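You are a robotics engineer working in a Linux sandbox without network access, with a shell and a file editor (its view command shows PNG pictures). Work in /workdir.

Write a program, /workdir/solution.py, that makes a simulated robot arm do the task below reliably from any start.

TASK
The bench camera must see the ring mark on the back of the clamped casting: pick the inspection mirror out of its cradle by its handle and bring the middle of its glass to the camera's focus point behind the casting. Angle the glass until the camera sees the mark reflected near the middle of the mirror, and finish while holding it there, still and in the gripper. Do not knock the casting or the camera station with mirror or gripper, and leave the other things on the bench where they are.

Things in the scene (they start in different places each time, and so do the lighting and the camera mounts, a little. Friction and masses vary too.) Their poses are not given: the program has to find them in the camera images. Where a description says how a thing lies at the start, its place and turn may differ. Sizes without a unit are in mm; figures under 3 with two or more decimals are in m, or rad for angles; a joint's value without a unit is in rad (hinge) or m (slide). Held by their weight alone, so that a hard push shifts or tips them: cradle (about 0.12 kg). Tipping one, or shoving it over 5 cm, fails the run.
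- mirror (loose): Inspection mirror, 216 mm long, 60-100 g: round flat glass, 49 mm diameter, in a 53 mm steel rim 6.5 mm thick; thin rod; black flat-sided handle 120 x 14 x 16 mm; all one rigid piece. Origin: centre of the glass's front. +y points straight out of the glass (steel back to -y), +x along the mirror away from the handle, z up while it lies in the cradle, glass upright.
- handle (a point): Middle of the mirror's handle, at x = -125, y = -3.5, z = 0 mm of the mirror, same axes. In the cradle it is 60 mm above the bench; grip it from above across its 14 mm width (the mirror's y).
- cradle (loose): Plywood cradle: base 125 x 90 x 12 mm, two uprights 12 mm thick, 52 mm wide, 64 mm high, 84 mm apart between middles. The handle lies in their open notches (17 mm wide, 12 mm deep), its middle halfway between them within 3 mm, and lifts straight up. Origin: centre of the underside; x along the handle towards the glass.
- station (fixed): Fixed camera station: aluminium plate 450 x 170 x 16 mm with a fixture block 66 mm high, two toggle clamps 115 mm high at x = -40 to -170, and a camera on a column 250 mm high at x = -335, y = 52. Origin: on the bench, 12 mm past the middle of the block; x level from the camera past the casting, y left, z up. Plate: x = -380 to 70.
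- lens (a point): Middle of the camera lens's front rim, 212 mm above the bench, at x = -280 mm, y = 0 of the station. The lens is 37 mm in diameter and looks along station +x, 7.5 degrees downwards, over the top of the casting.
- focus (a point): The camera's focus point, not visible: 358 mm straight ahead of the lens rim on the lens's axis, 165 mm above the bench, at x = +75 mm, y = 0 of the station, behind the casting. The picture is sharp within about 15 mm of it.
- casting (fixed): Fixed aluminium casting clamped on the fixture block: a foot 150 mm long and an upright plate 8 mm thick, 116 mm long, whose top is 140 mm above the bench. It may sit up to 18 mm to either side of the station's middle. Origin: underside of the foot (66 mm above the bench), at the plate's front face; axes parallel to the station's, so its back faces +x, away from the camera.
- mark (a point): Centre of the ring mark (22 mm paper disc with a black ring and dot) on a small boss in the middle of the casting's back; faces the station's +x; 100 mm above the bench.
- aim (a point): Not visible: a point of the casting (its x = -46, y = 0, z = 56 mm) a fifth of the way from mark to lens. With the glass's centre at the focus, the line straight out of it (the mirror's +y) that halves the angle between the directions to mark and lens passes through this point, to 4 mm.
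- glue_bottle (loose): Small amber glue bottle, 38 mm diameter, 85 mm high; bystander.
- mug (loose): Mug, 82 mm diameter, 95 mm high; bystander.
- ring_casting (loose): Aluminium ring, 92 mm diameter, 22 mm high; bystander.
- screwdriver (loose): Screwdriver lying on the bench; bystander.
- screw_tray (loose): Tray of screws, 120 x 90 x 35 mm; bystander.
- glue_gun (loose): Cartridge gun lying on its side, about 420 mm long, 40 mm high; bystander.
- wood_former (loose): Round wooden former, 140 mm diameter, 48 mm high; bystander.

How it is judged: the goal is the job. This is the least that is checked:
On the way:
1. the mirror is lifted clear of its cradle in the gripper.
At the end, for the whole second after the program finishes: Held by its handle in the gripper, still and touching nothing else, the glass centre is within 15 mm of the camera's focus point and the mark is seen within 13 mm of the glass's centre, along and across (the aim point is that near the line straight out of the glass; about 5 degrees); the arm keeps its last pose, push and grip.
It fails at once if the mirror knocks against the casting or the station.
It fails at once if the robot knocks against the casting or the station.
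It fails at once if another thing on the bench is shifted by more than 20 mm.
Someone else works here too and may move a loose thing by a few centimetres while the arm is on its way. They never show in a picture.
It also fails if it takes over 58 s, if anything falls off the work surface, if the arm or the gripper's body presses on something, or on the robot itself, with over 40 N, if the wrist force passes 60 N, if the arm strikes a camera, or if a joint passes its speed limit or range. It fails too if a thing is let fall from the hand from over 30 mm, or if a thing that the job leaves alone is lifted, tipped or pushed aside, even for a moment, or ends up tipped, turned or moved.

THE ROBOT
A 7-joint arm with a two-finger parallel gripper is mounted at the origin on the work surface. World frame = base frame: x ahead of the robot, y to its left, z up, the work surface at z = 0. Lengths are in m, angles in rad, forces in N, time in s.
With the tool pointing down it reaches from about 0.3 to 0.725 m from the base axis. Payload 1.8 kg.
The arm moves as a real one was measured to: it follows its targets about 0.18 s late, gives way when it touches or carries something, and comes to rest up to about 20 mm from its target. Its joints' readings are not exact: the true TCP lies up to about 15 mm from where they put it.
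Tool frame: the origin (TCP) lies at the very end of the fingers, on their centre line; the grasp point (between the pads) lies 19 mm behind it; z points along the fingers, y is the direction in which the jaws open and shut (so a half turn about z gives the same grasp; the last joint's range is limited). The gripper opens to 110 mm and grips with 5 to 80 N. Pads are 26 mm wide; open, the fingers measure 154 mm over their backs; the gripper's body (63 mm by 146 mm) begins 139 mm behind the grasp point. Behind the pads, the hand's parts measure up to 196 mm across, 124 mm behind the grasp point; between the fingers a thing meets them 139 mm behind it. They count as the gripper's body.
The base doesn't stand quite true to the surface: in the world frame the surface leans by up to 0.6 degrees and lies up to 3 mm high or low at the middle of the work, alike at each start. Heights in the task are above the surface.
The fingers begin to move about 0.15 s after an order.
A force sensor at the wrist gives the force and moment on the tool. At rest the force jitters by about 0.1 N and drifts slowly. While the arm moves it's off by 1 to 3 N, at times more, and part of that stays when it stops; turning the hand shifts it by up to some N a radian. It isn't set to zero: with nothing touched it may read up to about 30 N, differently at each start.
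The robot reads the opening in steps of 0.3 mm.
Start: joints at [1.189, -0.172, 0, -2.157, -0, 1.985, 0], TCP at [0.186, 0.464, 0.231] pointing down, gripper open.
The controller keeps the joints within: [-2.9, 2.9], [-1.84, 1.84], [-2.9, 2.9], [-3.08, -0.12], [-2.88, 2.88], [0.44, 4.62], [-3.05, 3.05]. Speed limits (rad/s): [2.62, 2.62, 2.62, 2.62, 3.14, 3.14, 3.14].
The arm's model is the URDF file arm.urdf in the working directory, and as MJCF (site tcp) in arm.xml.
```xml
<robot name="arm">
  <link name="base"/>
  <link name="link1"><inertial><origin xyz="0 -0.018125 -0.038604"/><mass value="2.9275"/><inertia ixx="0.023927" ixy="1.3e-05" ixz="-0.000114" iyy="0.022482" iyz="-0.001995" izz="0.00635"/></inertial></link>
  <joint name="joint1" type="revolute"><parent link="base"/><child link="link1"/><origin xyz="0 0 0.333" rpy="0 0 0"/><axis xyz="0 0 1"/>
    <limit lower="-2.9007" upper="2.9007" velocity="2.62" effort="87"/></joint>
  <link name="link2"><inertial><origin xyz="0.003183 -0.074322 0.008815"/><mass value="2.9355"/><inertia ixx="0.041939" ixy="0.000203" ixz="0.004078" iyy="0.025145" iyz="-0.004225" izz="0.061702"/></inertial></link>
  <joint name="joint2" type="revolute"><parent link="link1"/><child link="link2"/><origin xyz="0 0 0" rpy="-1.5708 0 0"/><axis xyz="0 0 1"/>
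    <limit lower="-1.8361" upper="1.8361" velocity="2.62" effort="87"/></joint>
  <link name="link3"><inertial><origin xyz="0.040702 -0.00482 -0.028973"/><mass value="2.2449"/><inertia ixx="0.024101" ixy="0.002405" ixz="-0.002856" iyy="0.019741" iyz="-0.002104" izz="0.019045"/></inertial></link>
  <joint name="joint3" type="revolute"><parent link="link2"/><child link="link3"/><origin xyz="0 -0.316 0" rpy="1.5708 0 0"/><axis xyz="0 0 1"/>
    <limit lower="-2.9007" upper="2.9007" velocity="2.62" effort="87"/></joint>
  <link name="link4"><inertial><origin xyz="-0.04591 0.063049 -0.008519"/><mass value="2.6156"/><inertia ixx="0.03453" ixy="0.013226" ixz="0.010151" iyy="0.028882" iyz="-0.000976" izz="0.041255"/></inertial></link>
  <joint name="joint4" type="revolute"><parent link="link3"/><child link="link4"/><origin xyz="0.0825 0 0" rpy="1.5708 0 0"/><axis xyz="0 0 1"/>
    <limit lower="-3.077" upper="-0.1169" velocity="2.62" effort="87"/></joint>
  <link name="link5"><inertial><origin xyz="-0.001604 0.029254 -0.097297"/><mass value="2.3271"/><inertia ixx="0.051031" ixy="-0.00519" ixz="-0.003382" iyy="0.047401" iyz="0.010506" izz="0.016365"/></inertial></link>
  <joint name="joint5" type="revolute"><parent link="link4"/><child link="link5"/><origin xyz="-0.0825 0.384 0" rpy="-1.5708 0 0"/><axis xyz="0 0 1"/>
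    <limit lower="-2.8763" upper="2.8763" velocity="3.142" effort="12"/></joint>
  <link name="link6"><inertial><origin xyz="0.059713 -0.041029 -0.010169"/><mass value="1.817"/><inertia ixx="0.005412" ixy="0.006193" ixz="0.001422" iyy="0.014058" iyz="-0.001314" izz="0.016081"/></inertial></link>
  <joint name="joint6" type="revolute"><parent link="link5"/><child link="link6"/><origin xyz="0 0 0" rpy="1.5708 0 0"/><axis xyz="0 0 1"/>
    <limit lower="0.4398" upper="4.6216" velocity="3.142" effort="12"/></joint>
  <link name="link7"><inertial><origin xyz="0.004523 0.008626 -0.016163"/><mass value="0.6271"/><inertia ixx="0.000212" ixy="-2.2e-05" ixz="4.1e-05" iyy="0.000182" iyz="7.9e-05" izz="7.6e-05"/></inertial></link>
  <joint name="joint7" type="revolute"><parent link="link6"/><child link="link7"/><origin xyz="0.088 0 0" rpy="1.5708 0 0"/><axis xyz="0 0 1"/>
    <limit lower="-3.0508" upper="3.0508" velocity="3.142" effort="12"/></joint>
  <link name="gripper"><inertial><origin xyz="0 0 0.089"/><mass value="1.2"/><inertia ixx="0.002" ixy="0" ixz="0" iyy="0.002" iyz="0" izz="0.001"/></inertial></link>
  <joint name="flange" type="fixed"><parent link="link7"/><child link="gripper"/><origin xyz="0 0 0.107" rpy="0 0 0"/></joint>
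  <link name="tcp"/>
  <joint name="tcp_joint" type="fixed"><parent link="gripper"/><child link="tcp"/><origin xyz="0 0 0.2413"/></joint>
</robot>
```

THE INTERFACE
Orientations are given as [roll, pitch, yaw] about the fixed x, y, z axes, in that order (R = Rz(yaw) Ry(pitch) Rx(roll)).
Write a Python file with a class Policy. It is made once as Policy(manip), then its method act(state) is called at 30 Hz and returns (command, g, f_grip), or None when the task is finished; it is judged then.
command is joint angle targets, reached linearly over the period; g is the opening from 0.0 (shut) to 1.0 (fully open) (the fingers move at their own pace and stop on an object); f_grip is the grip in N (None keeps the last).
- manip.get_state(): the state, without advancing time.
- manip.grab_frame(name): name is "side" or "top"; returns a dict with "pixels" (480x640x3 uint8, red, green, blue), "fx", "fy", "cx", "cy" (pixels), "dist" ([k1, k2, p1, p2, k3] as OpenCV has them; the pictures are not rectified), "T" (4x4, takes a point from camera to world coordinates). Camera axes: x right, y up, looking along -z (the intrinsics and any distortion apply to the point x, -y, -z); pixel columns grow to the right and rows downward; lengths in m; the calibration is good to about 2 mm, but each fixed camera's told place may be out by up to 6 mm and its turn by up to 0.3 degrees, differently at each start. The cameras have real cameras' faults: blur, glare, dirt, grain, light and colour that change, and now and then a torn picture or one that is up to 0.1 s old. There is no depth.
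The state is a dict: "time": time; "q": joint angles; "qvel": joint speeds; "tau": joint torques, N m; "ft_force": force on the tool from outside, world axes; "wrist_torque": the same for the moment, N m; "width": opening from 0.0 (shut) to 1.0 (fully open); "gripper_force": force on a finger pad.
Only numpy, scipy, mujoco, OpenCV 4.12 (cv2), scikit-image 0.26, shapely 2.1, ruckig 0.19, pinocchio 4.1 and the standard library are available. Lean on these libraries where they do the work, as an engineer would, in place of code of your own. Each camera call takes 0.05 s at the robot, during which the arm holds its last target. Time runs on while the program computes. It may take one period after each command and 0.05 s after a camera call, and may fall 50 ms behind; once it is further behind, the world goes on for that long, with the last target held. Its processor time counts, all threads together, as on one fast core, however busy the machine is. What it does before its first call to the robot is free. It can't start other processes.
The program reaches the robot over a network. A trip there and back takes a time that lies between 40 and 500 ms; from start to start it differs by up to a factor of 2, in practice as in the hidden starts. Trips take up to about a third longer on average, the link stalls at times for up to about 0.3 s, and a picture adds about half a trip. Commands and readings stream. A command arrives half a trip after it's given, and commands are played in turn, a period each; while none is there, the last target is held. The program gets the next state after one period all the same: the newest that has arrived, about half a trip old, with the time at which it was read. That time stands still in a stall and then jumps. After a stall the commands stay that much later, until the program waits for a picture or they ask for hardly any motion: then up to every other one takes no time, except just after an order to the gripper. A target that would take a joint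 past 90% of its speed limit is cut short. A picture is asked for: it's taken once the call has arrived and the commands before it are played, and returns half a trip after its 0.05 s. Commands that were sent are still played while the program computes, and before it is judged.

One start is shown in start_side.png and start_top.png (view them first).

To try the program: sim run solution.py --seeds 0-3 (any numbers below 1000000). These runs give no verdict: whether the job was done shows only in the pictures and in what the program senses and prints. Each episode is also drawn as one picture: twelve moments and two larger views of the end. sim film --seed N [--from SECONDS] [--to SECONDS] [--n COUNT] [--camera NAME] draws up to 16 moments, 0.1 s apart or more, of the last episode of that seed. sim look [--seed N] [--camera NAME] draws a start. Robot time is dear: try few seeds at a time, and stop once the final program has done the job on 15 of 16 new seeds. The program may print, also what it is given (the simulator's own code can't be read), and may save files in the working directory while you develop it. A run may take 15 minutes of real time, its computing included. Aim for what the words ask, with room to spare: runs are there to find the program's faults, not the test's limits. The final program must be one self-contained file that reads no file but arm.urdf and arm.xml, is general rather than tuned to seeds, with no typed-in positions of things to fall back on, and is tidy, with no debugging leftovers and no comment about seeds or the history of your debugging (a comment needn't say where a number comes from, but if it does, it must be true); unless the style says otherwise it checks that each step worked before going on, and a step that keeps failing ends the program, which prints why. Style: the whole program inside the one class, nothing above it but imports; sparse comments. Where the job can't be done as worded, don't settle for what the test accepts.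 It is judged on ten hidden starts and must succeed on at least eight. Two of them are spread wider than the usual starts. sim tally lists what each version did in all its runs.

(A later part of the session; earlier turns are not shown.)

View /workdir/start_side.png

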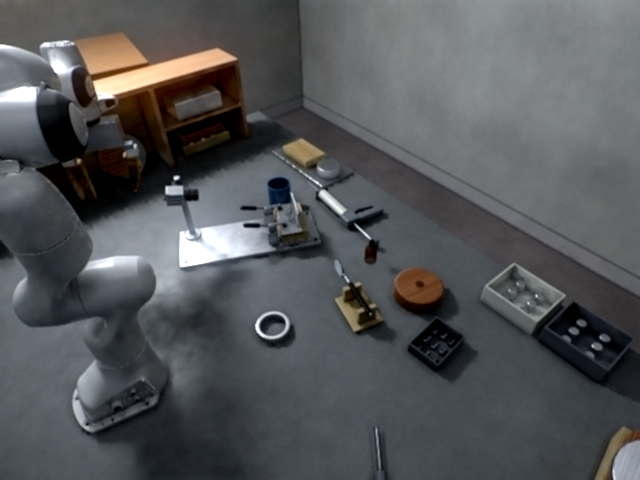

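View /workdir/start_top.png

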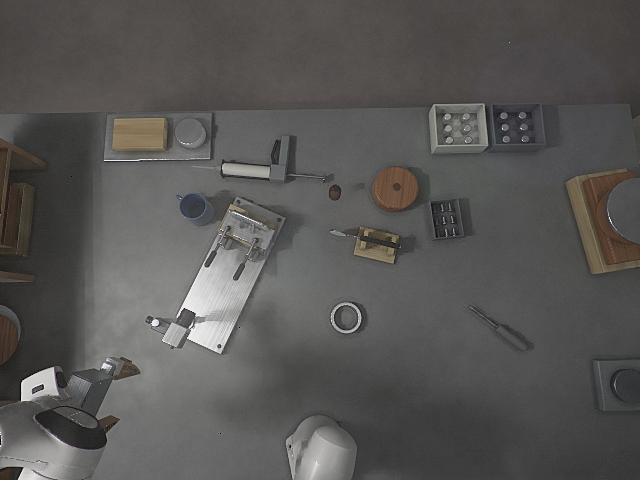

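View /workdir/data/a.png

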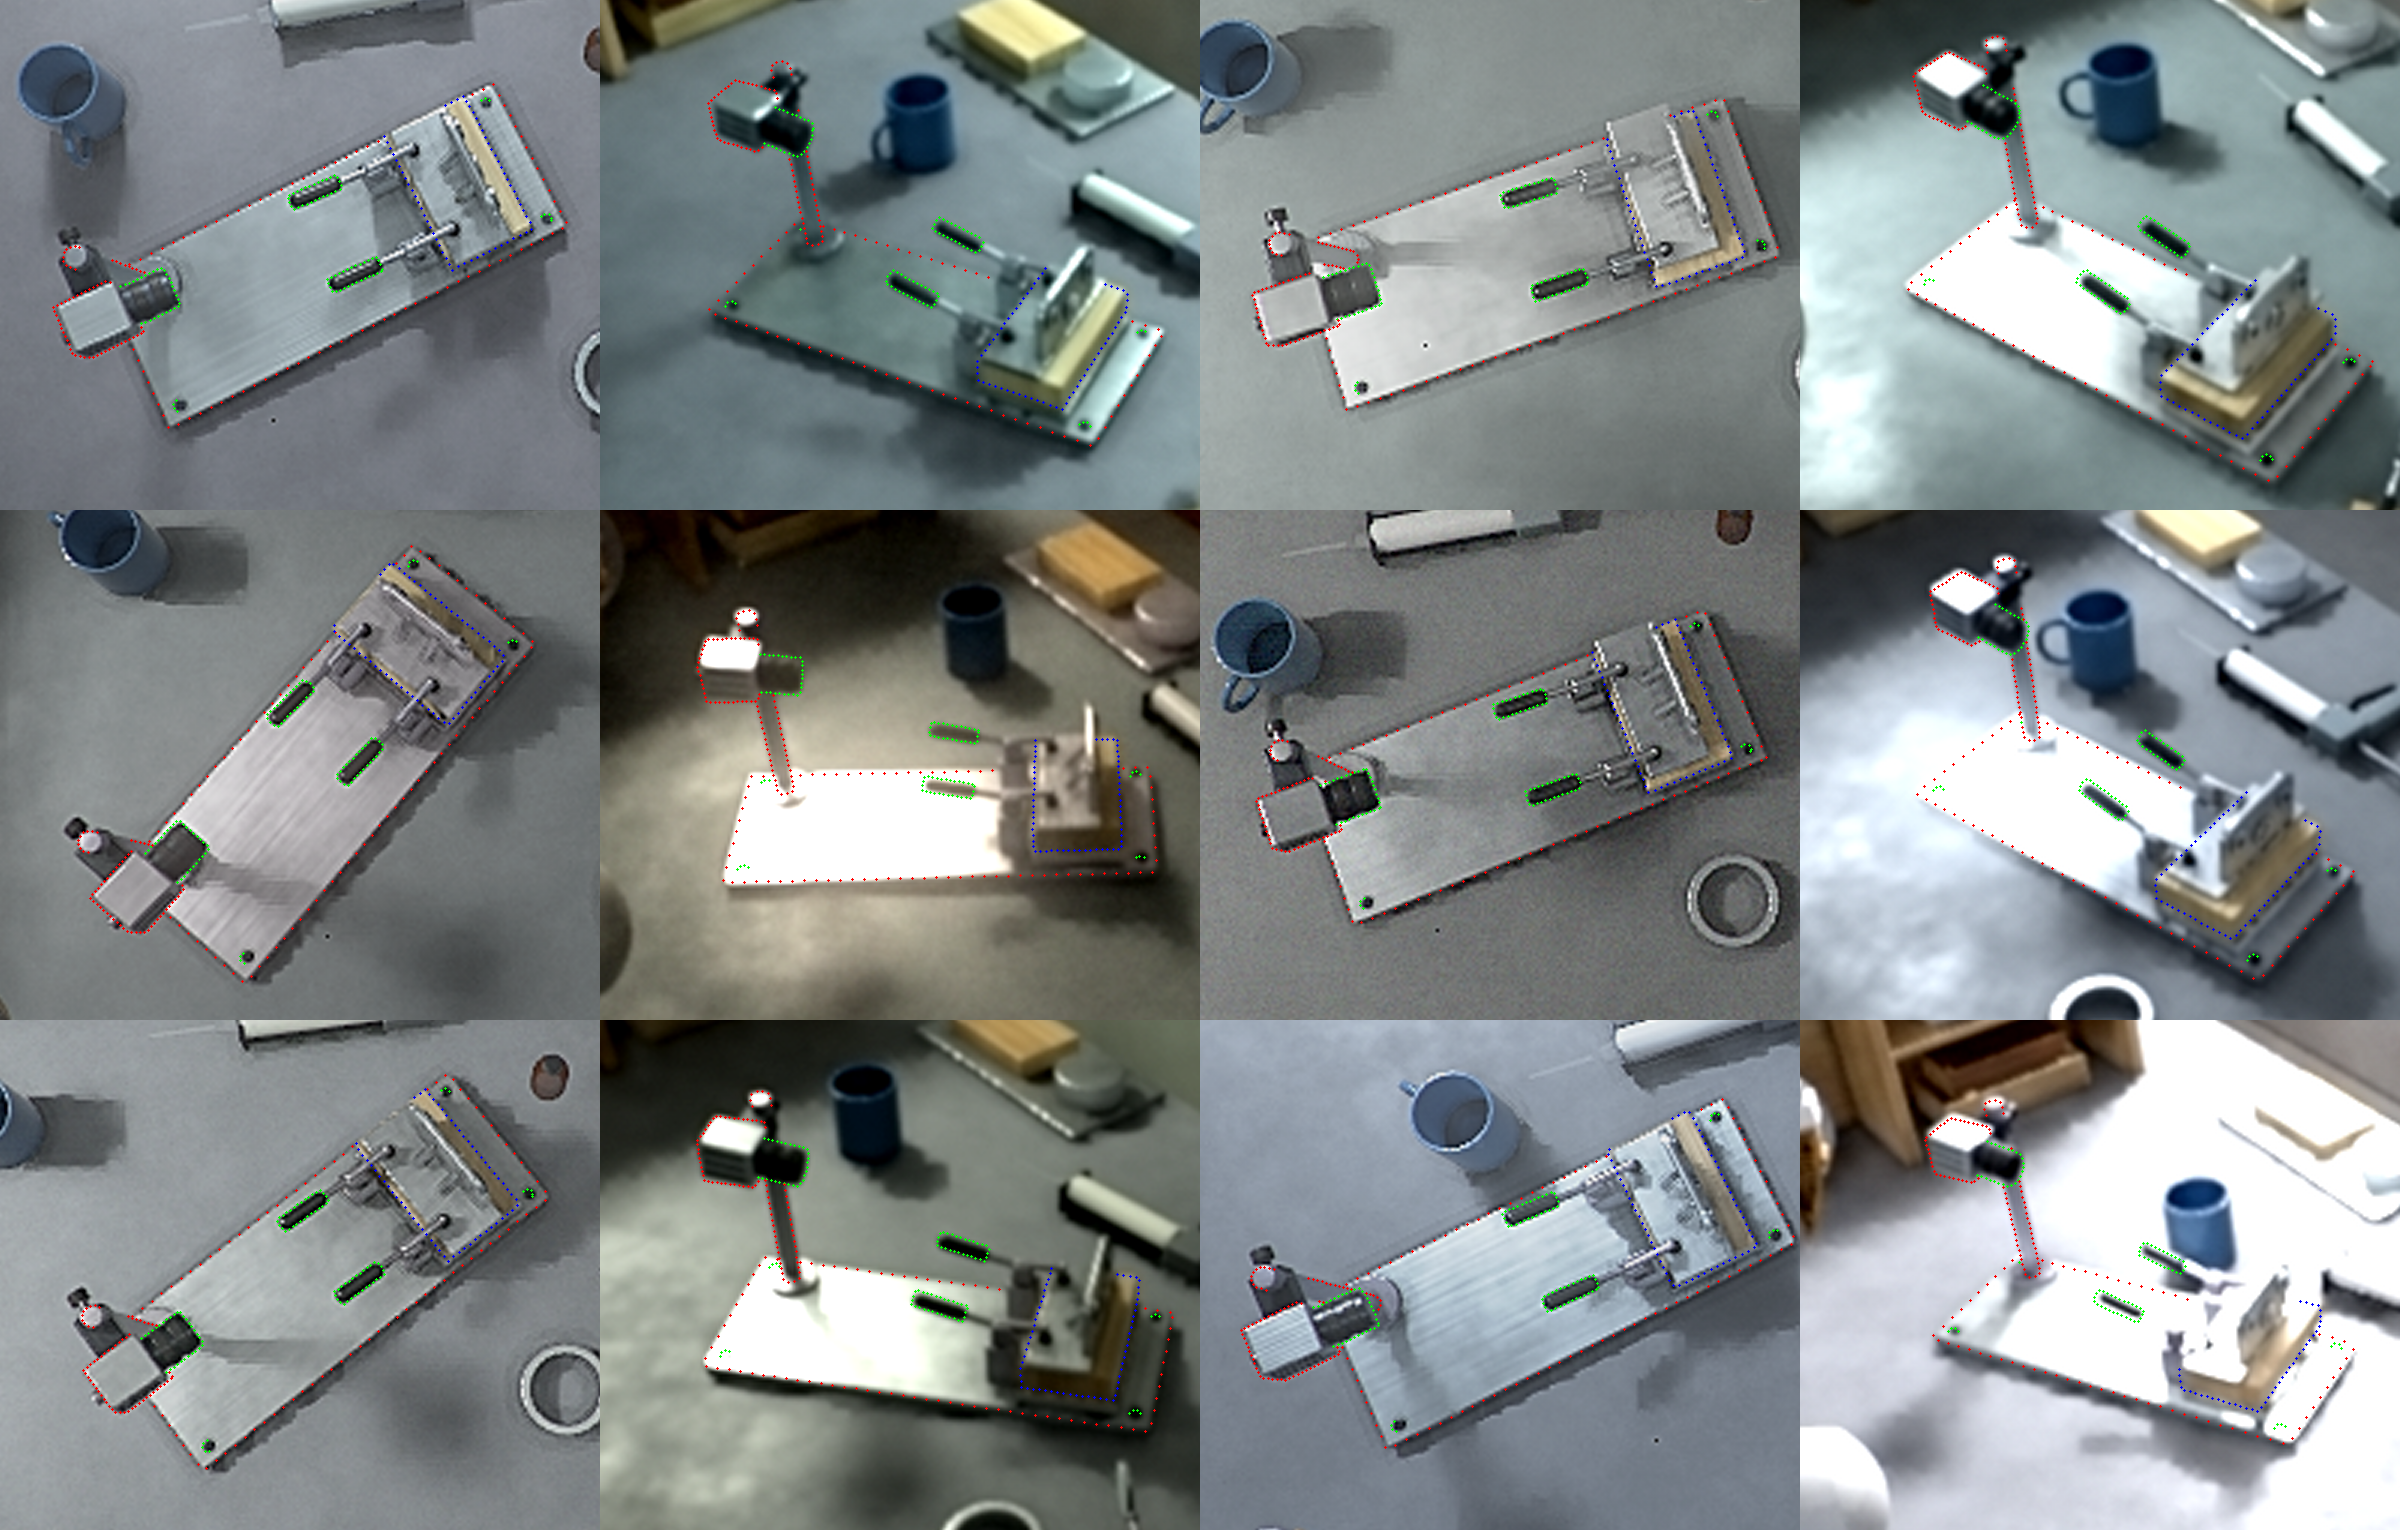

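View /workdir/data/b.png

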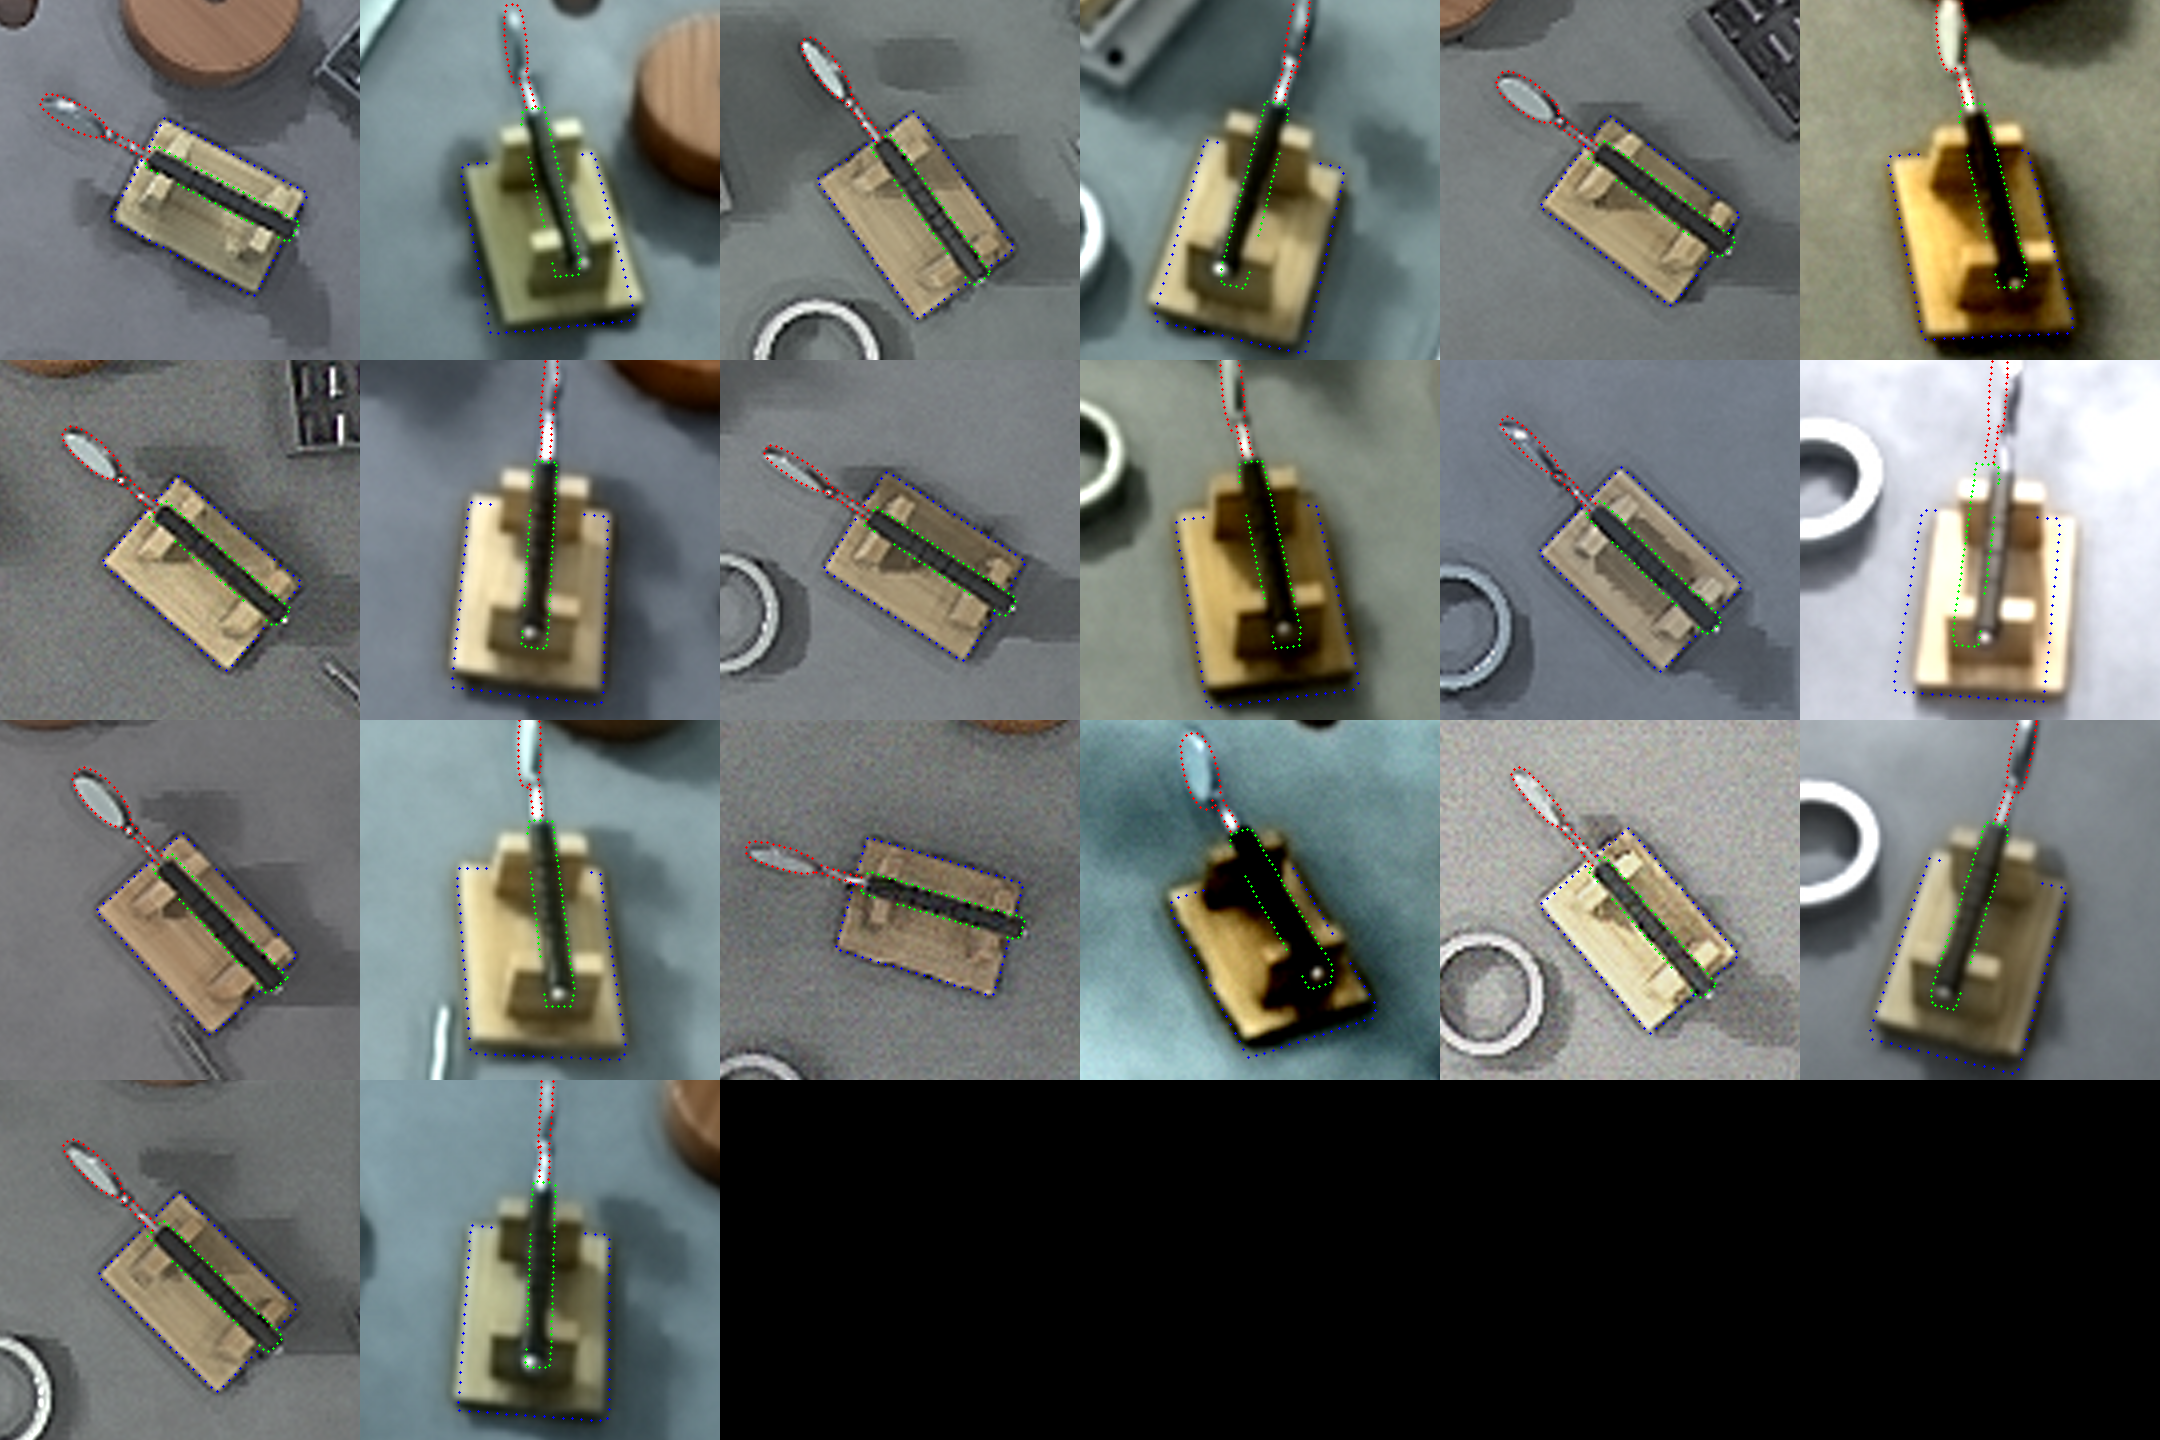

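```bash
cd /workdir; cp solution.py dev/base.py; cat > dev/motion.py <<'E'

    # Motion

    def fk(self, q):
        self.data.qpos[:] = q
        mujoco.mj_kinematics(self.model, self.data)
        T = self.pose(self.data.site_xpos[0])
        T[:3, :3] = self.data.site_xmat[0].reshape(3, 3)
        return T

    @staticmethod
    def gap(A, B):
        return np.r_[B[:3, 3] - A[:3, 3], Rotation.from_matrix(B[:3, :3] @ A[:3, :3].T).as_rotvec()]

    def ik(self, T, q):
        low, high = self.model.jnt_range.T
        J = np.zeros((6, 7))
        for _ in range(40):
            error = self.gap(self.fk(q), T)
            if np.abs(error).max() < 2e-5:
                return q
            mujoco.mj_comPos(self.model, self.data)
            mujoco.mj_jacSite(self.model, self.data, J[:3], J[3:], 0)
            step = J.T @ np.linalg.solve(J @ J.T + 1e-4 * np.eye(6), error)
            q = np.clip(q + step / max(1, np.abs(step).max() / 0.3), low + 0.06, high - 0.06)
        raise self.Failure("a pose is out of the arm's reach")
E
cat > dev/ex.py <<'E'

    def act(self,state):
        self.state=state
        if not hasattr(self,'gen'):
            self.q=state['q'].copy();self.bias=np.zeros(7);self.g=1.;self.gen=self.run();self.log=[];self.shots=[]
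        try: next(self.gen)
        except Exception as e:
            import pickle,traceback
            if not isinstance(e,StopIteration): print(traceback.format_exc())
            pickle.dump(dict(log=self.log,shots=self.shots,S=self.S,C=self.C),open('data/e_%d.pkl'%(self.S[1,3]*1e4),'wb'));print(int(self.S[1,3]*1e4));return None
        self.log.append((state,self.q.copy(),self.bias.copy(),self.g))
        return self.q+self.bias,self.g,50.
    def move(self,T,t):
        A=self.fk(self.q);d=self.gap(A,T);n=int(t*30)
        for s in np.arange(1,n+1)/n:
            s=s**3*(10-15*s+6*s*s);B=self.pose(A[:3,3]+s*d[:3],s*d[3:]);B[:3,:3]=B[:3,:3]@A[:3,:3]
            self.q=self.ik(B,self.q);yield
    def wait(self,t,k=0):
        for _ in range(int(t*30)):
            self.bias+=k/30*(self.q-self.state['q']);yield
    def shot(self,name,n=2):
        fr=[(c,self.manip.grab_frame(c)) for _ in range(n) for c in('top','side')]
        st=self.manip.get_state();self.shots.append((name,fr,st))
        print(name,round(st['time'],1),(self.gap(self.fk(self.q),self.fk(st['q']))*1000).round(1),(self.bias*1000).round(1),st['ft_force'].round(1),round(st['width']*110,1))
        return [self.make_view([f for k,f in fr if k==c]) for c in('top','side')]
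    def go(self,T,t,name):
        yield from self.move(T,t);yield from self.wait(.6);yield from self.wait(1.5,1.3);self.shot(name)
    def run(self):
        top,side=self.shot('start',3)
        seat=self.pose((0,0,.06)-self.HANDLE); loaded=self.cradle_shape+self.placed(seat,self.mirror_shape)
        self.S=S=max([self.fit([top],self.station_shape,T@self.pose((.155,0,0)),(.012,.01,0,0,0,.03),tries=300) for T in self.find_rectangles(top,'bright',.45,.17,.016,2)],key=lambda x:x[1])[0]
        fc=lambda top:max([self.fit([top],loaded,T,(.008,.008,0,0,0,.1),tries=300) for T in self.find_rectangles(top,'yellow',.125,.09,.012,4)],key=lambda x:x[1])
        self.C=C=fc(top)[0]
        up=lambda z:self.pose((0,0,z))
        G=C@self.pose((0,0,.06-.019),(np.pi,0,0))
        yield from self.move(up(.12)@self.fk(self.q),1)
        yield from self.go(up(.29)@G,2.5,'high')
        yield from self.go(up(.14)@G,1.2,'mid')
        yield from self.go(up(.06)@G,1,'hover')
        v=self.shot('h2',1)
        C2,q=self.fit(v,loaded,C,(.05,.05,0,0,0,.2),tries=8000);print(self.gap(C,C2),q)
        if np.linalg.norm(self.gap(C,C2)[:3])>.02:
            G=C2@self.pose((0,0,.06-.019),(np.pi,0,0));yield from self.move(up(.06)@G,1)
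        yield from self.go(G,1.2,'down')
        for g in np.linspace(1,.4,10): self.g=g;yield
        for g in np.linspace(.4,0,35): self.g=g;yield
        yield from self.wait(.6);self.shot('shut')
        yield from self.go(up(.18)@G,1.8,'lift')
        n=self.CASTING+self.AIM-self.FOCUS;n/=np.linalg.norm(n);M=self.pose(self.FOCUS);M[:3,:3]=np.c_[(0,1,0),n,np.cross((0,1,0),n)]
        H=self.pose(self.HANDLE-(0,0,.019),(np.pi,0,0))
        yield from self.go(up(.06)@S@M@H,2.2,'pre')
        yield from self.go(up(.06)@S@M@self.pose(rotvec=(0,-.35,0))@H,1.3,'pre20')
        yield from self.go(S@M@self.pose(rotvec=(0,-.17,0))@H,1.3,'fin10')
        yield from self.go(S@M@H,1,'fin')
E
cat dev/base.py dev/motion.py dev/ex.py > dev/explore.py; sim run dev/explore.py --seeds 3-4
```

```text
seed 3: ran (50.61 s, 0.5 s of it while the program computed)
  peaks (forces smoothed over 0.04 s; joint_speed as a share of its limit): {'wrist_N': 1.7, 'joint_speed': 0.34}
  printed:
    start 1.6 [-0. -0. -0. -0. -0.  0.] [0. 0. 0. 0. 0. 0. 0.] [ 6.2 -0.1  0.6] 110.0
    high 8.6 [-0.4 -0.   0.3  0.2  1.6  0.4] [ 15.7   5.8 -11.5  20.8 -13.4   5.  -17.7] [ 6.2 -0.2  0.2] 110.0
    mid 13.0 [ 1.6  0.8 -1.2  3.9 -1.9 -0.9] [  1.9 -40.    9.8  -8.9 -28.5  13.4  28.5] [ 6.2 -0.3  0.1] 110.0
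    hover 17.2 [ 1.1  2.  -0.6  8.4 -7.3 -5. ] [  8.5 -11.8  -7.1   8.3 -19.8  14.1  14. ] [ 6.3 -0.2  0.4] 110.0
    h2 17.8 [ 1.1  2.  -0.6  8.4 -7.3 -4.9] [  8.5 -11.8  -7.1   8.3 -19.8  14.1  14. ] [ 6.2 -0.   0.3] 110.0
    [0.00275365 0.00243804 0.         0.         0.         0.01489258] 0.28369
    down 22.3 [ 0.7  0.4 -0.4  0.2  0.6  0.4] [  0.4 -24.9  -2.4  -2.4 -26.1  19.1  21.5] [ 6.3 -0.5  0.6] 110.0
    shut 25.5 [ 1.5  0.1 -0.2 -1.  -2.   0.9] [  0.4 -24.9  -2.4  -2.4 -26.1  19.1  21.5] [ 6.1 -0.3  1.8] 11.5
    lift 30.5 [-0.4  0.   0.2 -1.3  2.2  1.4] [-16.9  16.3  19.1  16.8  28.5 -26.  -26.9] [ 6.5 -0.  -0.3] 11.5
    pre 35.9 [ 1.4 -2.1  1.  -9.3  1.1 -4.9] [ 17.  -15.3 -14.2   4.1 -22.9  17.3  19.2] [ 6.2 -0.3 -0.4] 11.5
    pre20 40.4 [ 0.7 -0.7 -1.2  1.5 -0.8  1.7] [-15.3 -32.1   6.   -9.7 -16.2  25.8 -17.6] [ 6.1 -0.4  0.1] 11.5
    fin10 44.9 [ 0.3 -0.5  0.3 -2.2  0.3 -2. ] [ 20.8   8.2  -9.5  22.8  21.1 -21.7   5.4] [ 6.3  0.  -0.3] 11.5
    fin 49.2 [ 0.3 -1.6 -0.1 -2.8  0.6 -6.2] [ -5.3  -2.9   9.7  16.9  15.7 -24.7  -0.1] [ 6.6  0.1 -0.1] 11.5
    67
seed 4: ran (52.01 s, 0.46 s of it while the program computed)
  peaks (forces smoothed over 0.04 s; joint_speed as a share of its limit): {'wrist_N': 5.48, 'joint_speed': 0.87}
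  printed:
    start 1.7 [-0. -0. -0. -0. -0.  0.] [0. 0. 0. 0. 0. 0. 0.] [-15.5  -1.3  -4.7] 110.0
    high 8.8 [ 0.2 -0.  -0.1  1.3 -0.4  0.1] [ 25.4 -18.3  -5.   50.  -20.4 -27.2 -21.6] [-15.3  -0.7  -5.1] 110.0
    mid 13.3 [-0.8 -0.3 -0.5 -4.2  1.4 -0.4] [-27.2  18.4  19.5 -35.4 -12.2  25.7  20. ] [-15.4  -1.   -4.6] 110.0
    hover 17.7 [-1.7 -0.4 -0.   0.  -2.8 -3.8] [  3.1 -14.1   1.5  15.1 -19.6  14.8  12.2] [-15.9  -1.   -4.7] 110.0
    h2 18.3 [-1.7 -0.4 -0.   0.  -2.8 -3.8] [  3.1 -14.1   1.5  15.1 -19.6  14.8  12.2] [-15.7  -1.   -4.7] 110.0
    [0.00119394 0.00146519 0.         0.         0.         0.00551758] 0.21021017
    down 22.9 [ 2.6  1.2 -2.3  6.6 -3.6 -0.3] [  2.5   9.4  -6.7 -10.8 -17.   23.2  19.5] [-15.5  -1.   -4.4] 110.0
    shut 26.2 [ 3.6  0.7 -2.1  4.5 -6.7  0.2] [  2.5   9.4  -6.7 -10.8 -17.   23.2  19.5] [-15.4  -1.   -4.7] 11.5
    lift 31.4 [-1.9 -0.1  2.1 -4.6  3.5  1.9] [  6.1  -8.8   9.8  34.2  17.6 -32.6 -20.4] [-15.6  -0.7  -5.9] 11.5
    pre 36.9 [-0.2  0.2 -0.5  1.3 -0.3 -1.5] [-7.3 13.5 -1.2 -4.5 14.9 31.3  4.6] [-15.5  -0.5  -5.6] 11.5
    pre20 41.6 [-1.3  1.5 -1.5  3.8  0.2  3.5] [ 14.  -34.8 -14.3   4.9 -21.8  25.2 -13.3] [-15.7  -1.4  -5.8] 11.5
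    fin10 46.2 [ 0.2 -1.6  0.6 -5.5 -0.9 -2.9] [ 15.4  13.5  -8.3  19.5 -18.8 -23.6  27.5] [-15.8  -1.   -5.8] 11.5
    fin 50.5 [ 0.4 -1.9  2.6 -7.6 -4.2 -8.5] [ 18.3  -6.2 -12.2  18.2 -21.  -22.3  11.5] [-15.4  -0.8  -5.5] 11.5
    1447
seed 3 drawn, picture: /workdir/pics/film_12_3.png
seed 4 drawn, picture: /workdir/pics/film_12_4.png
2 run
```

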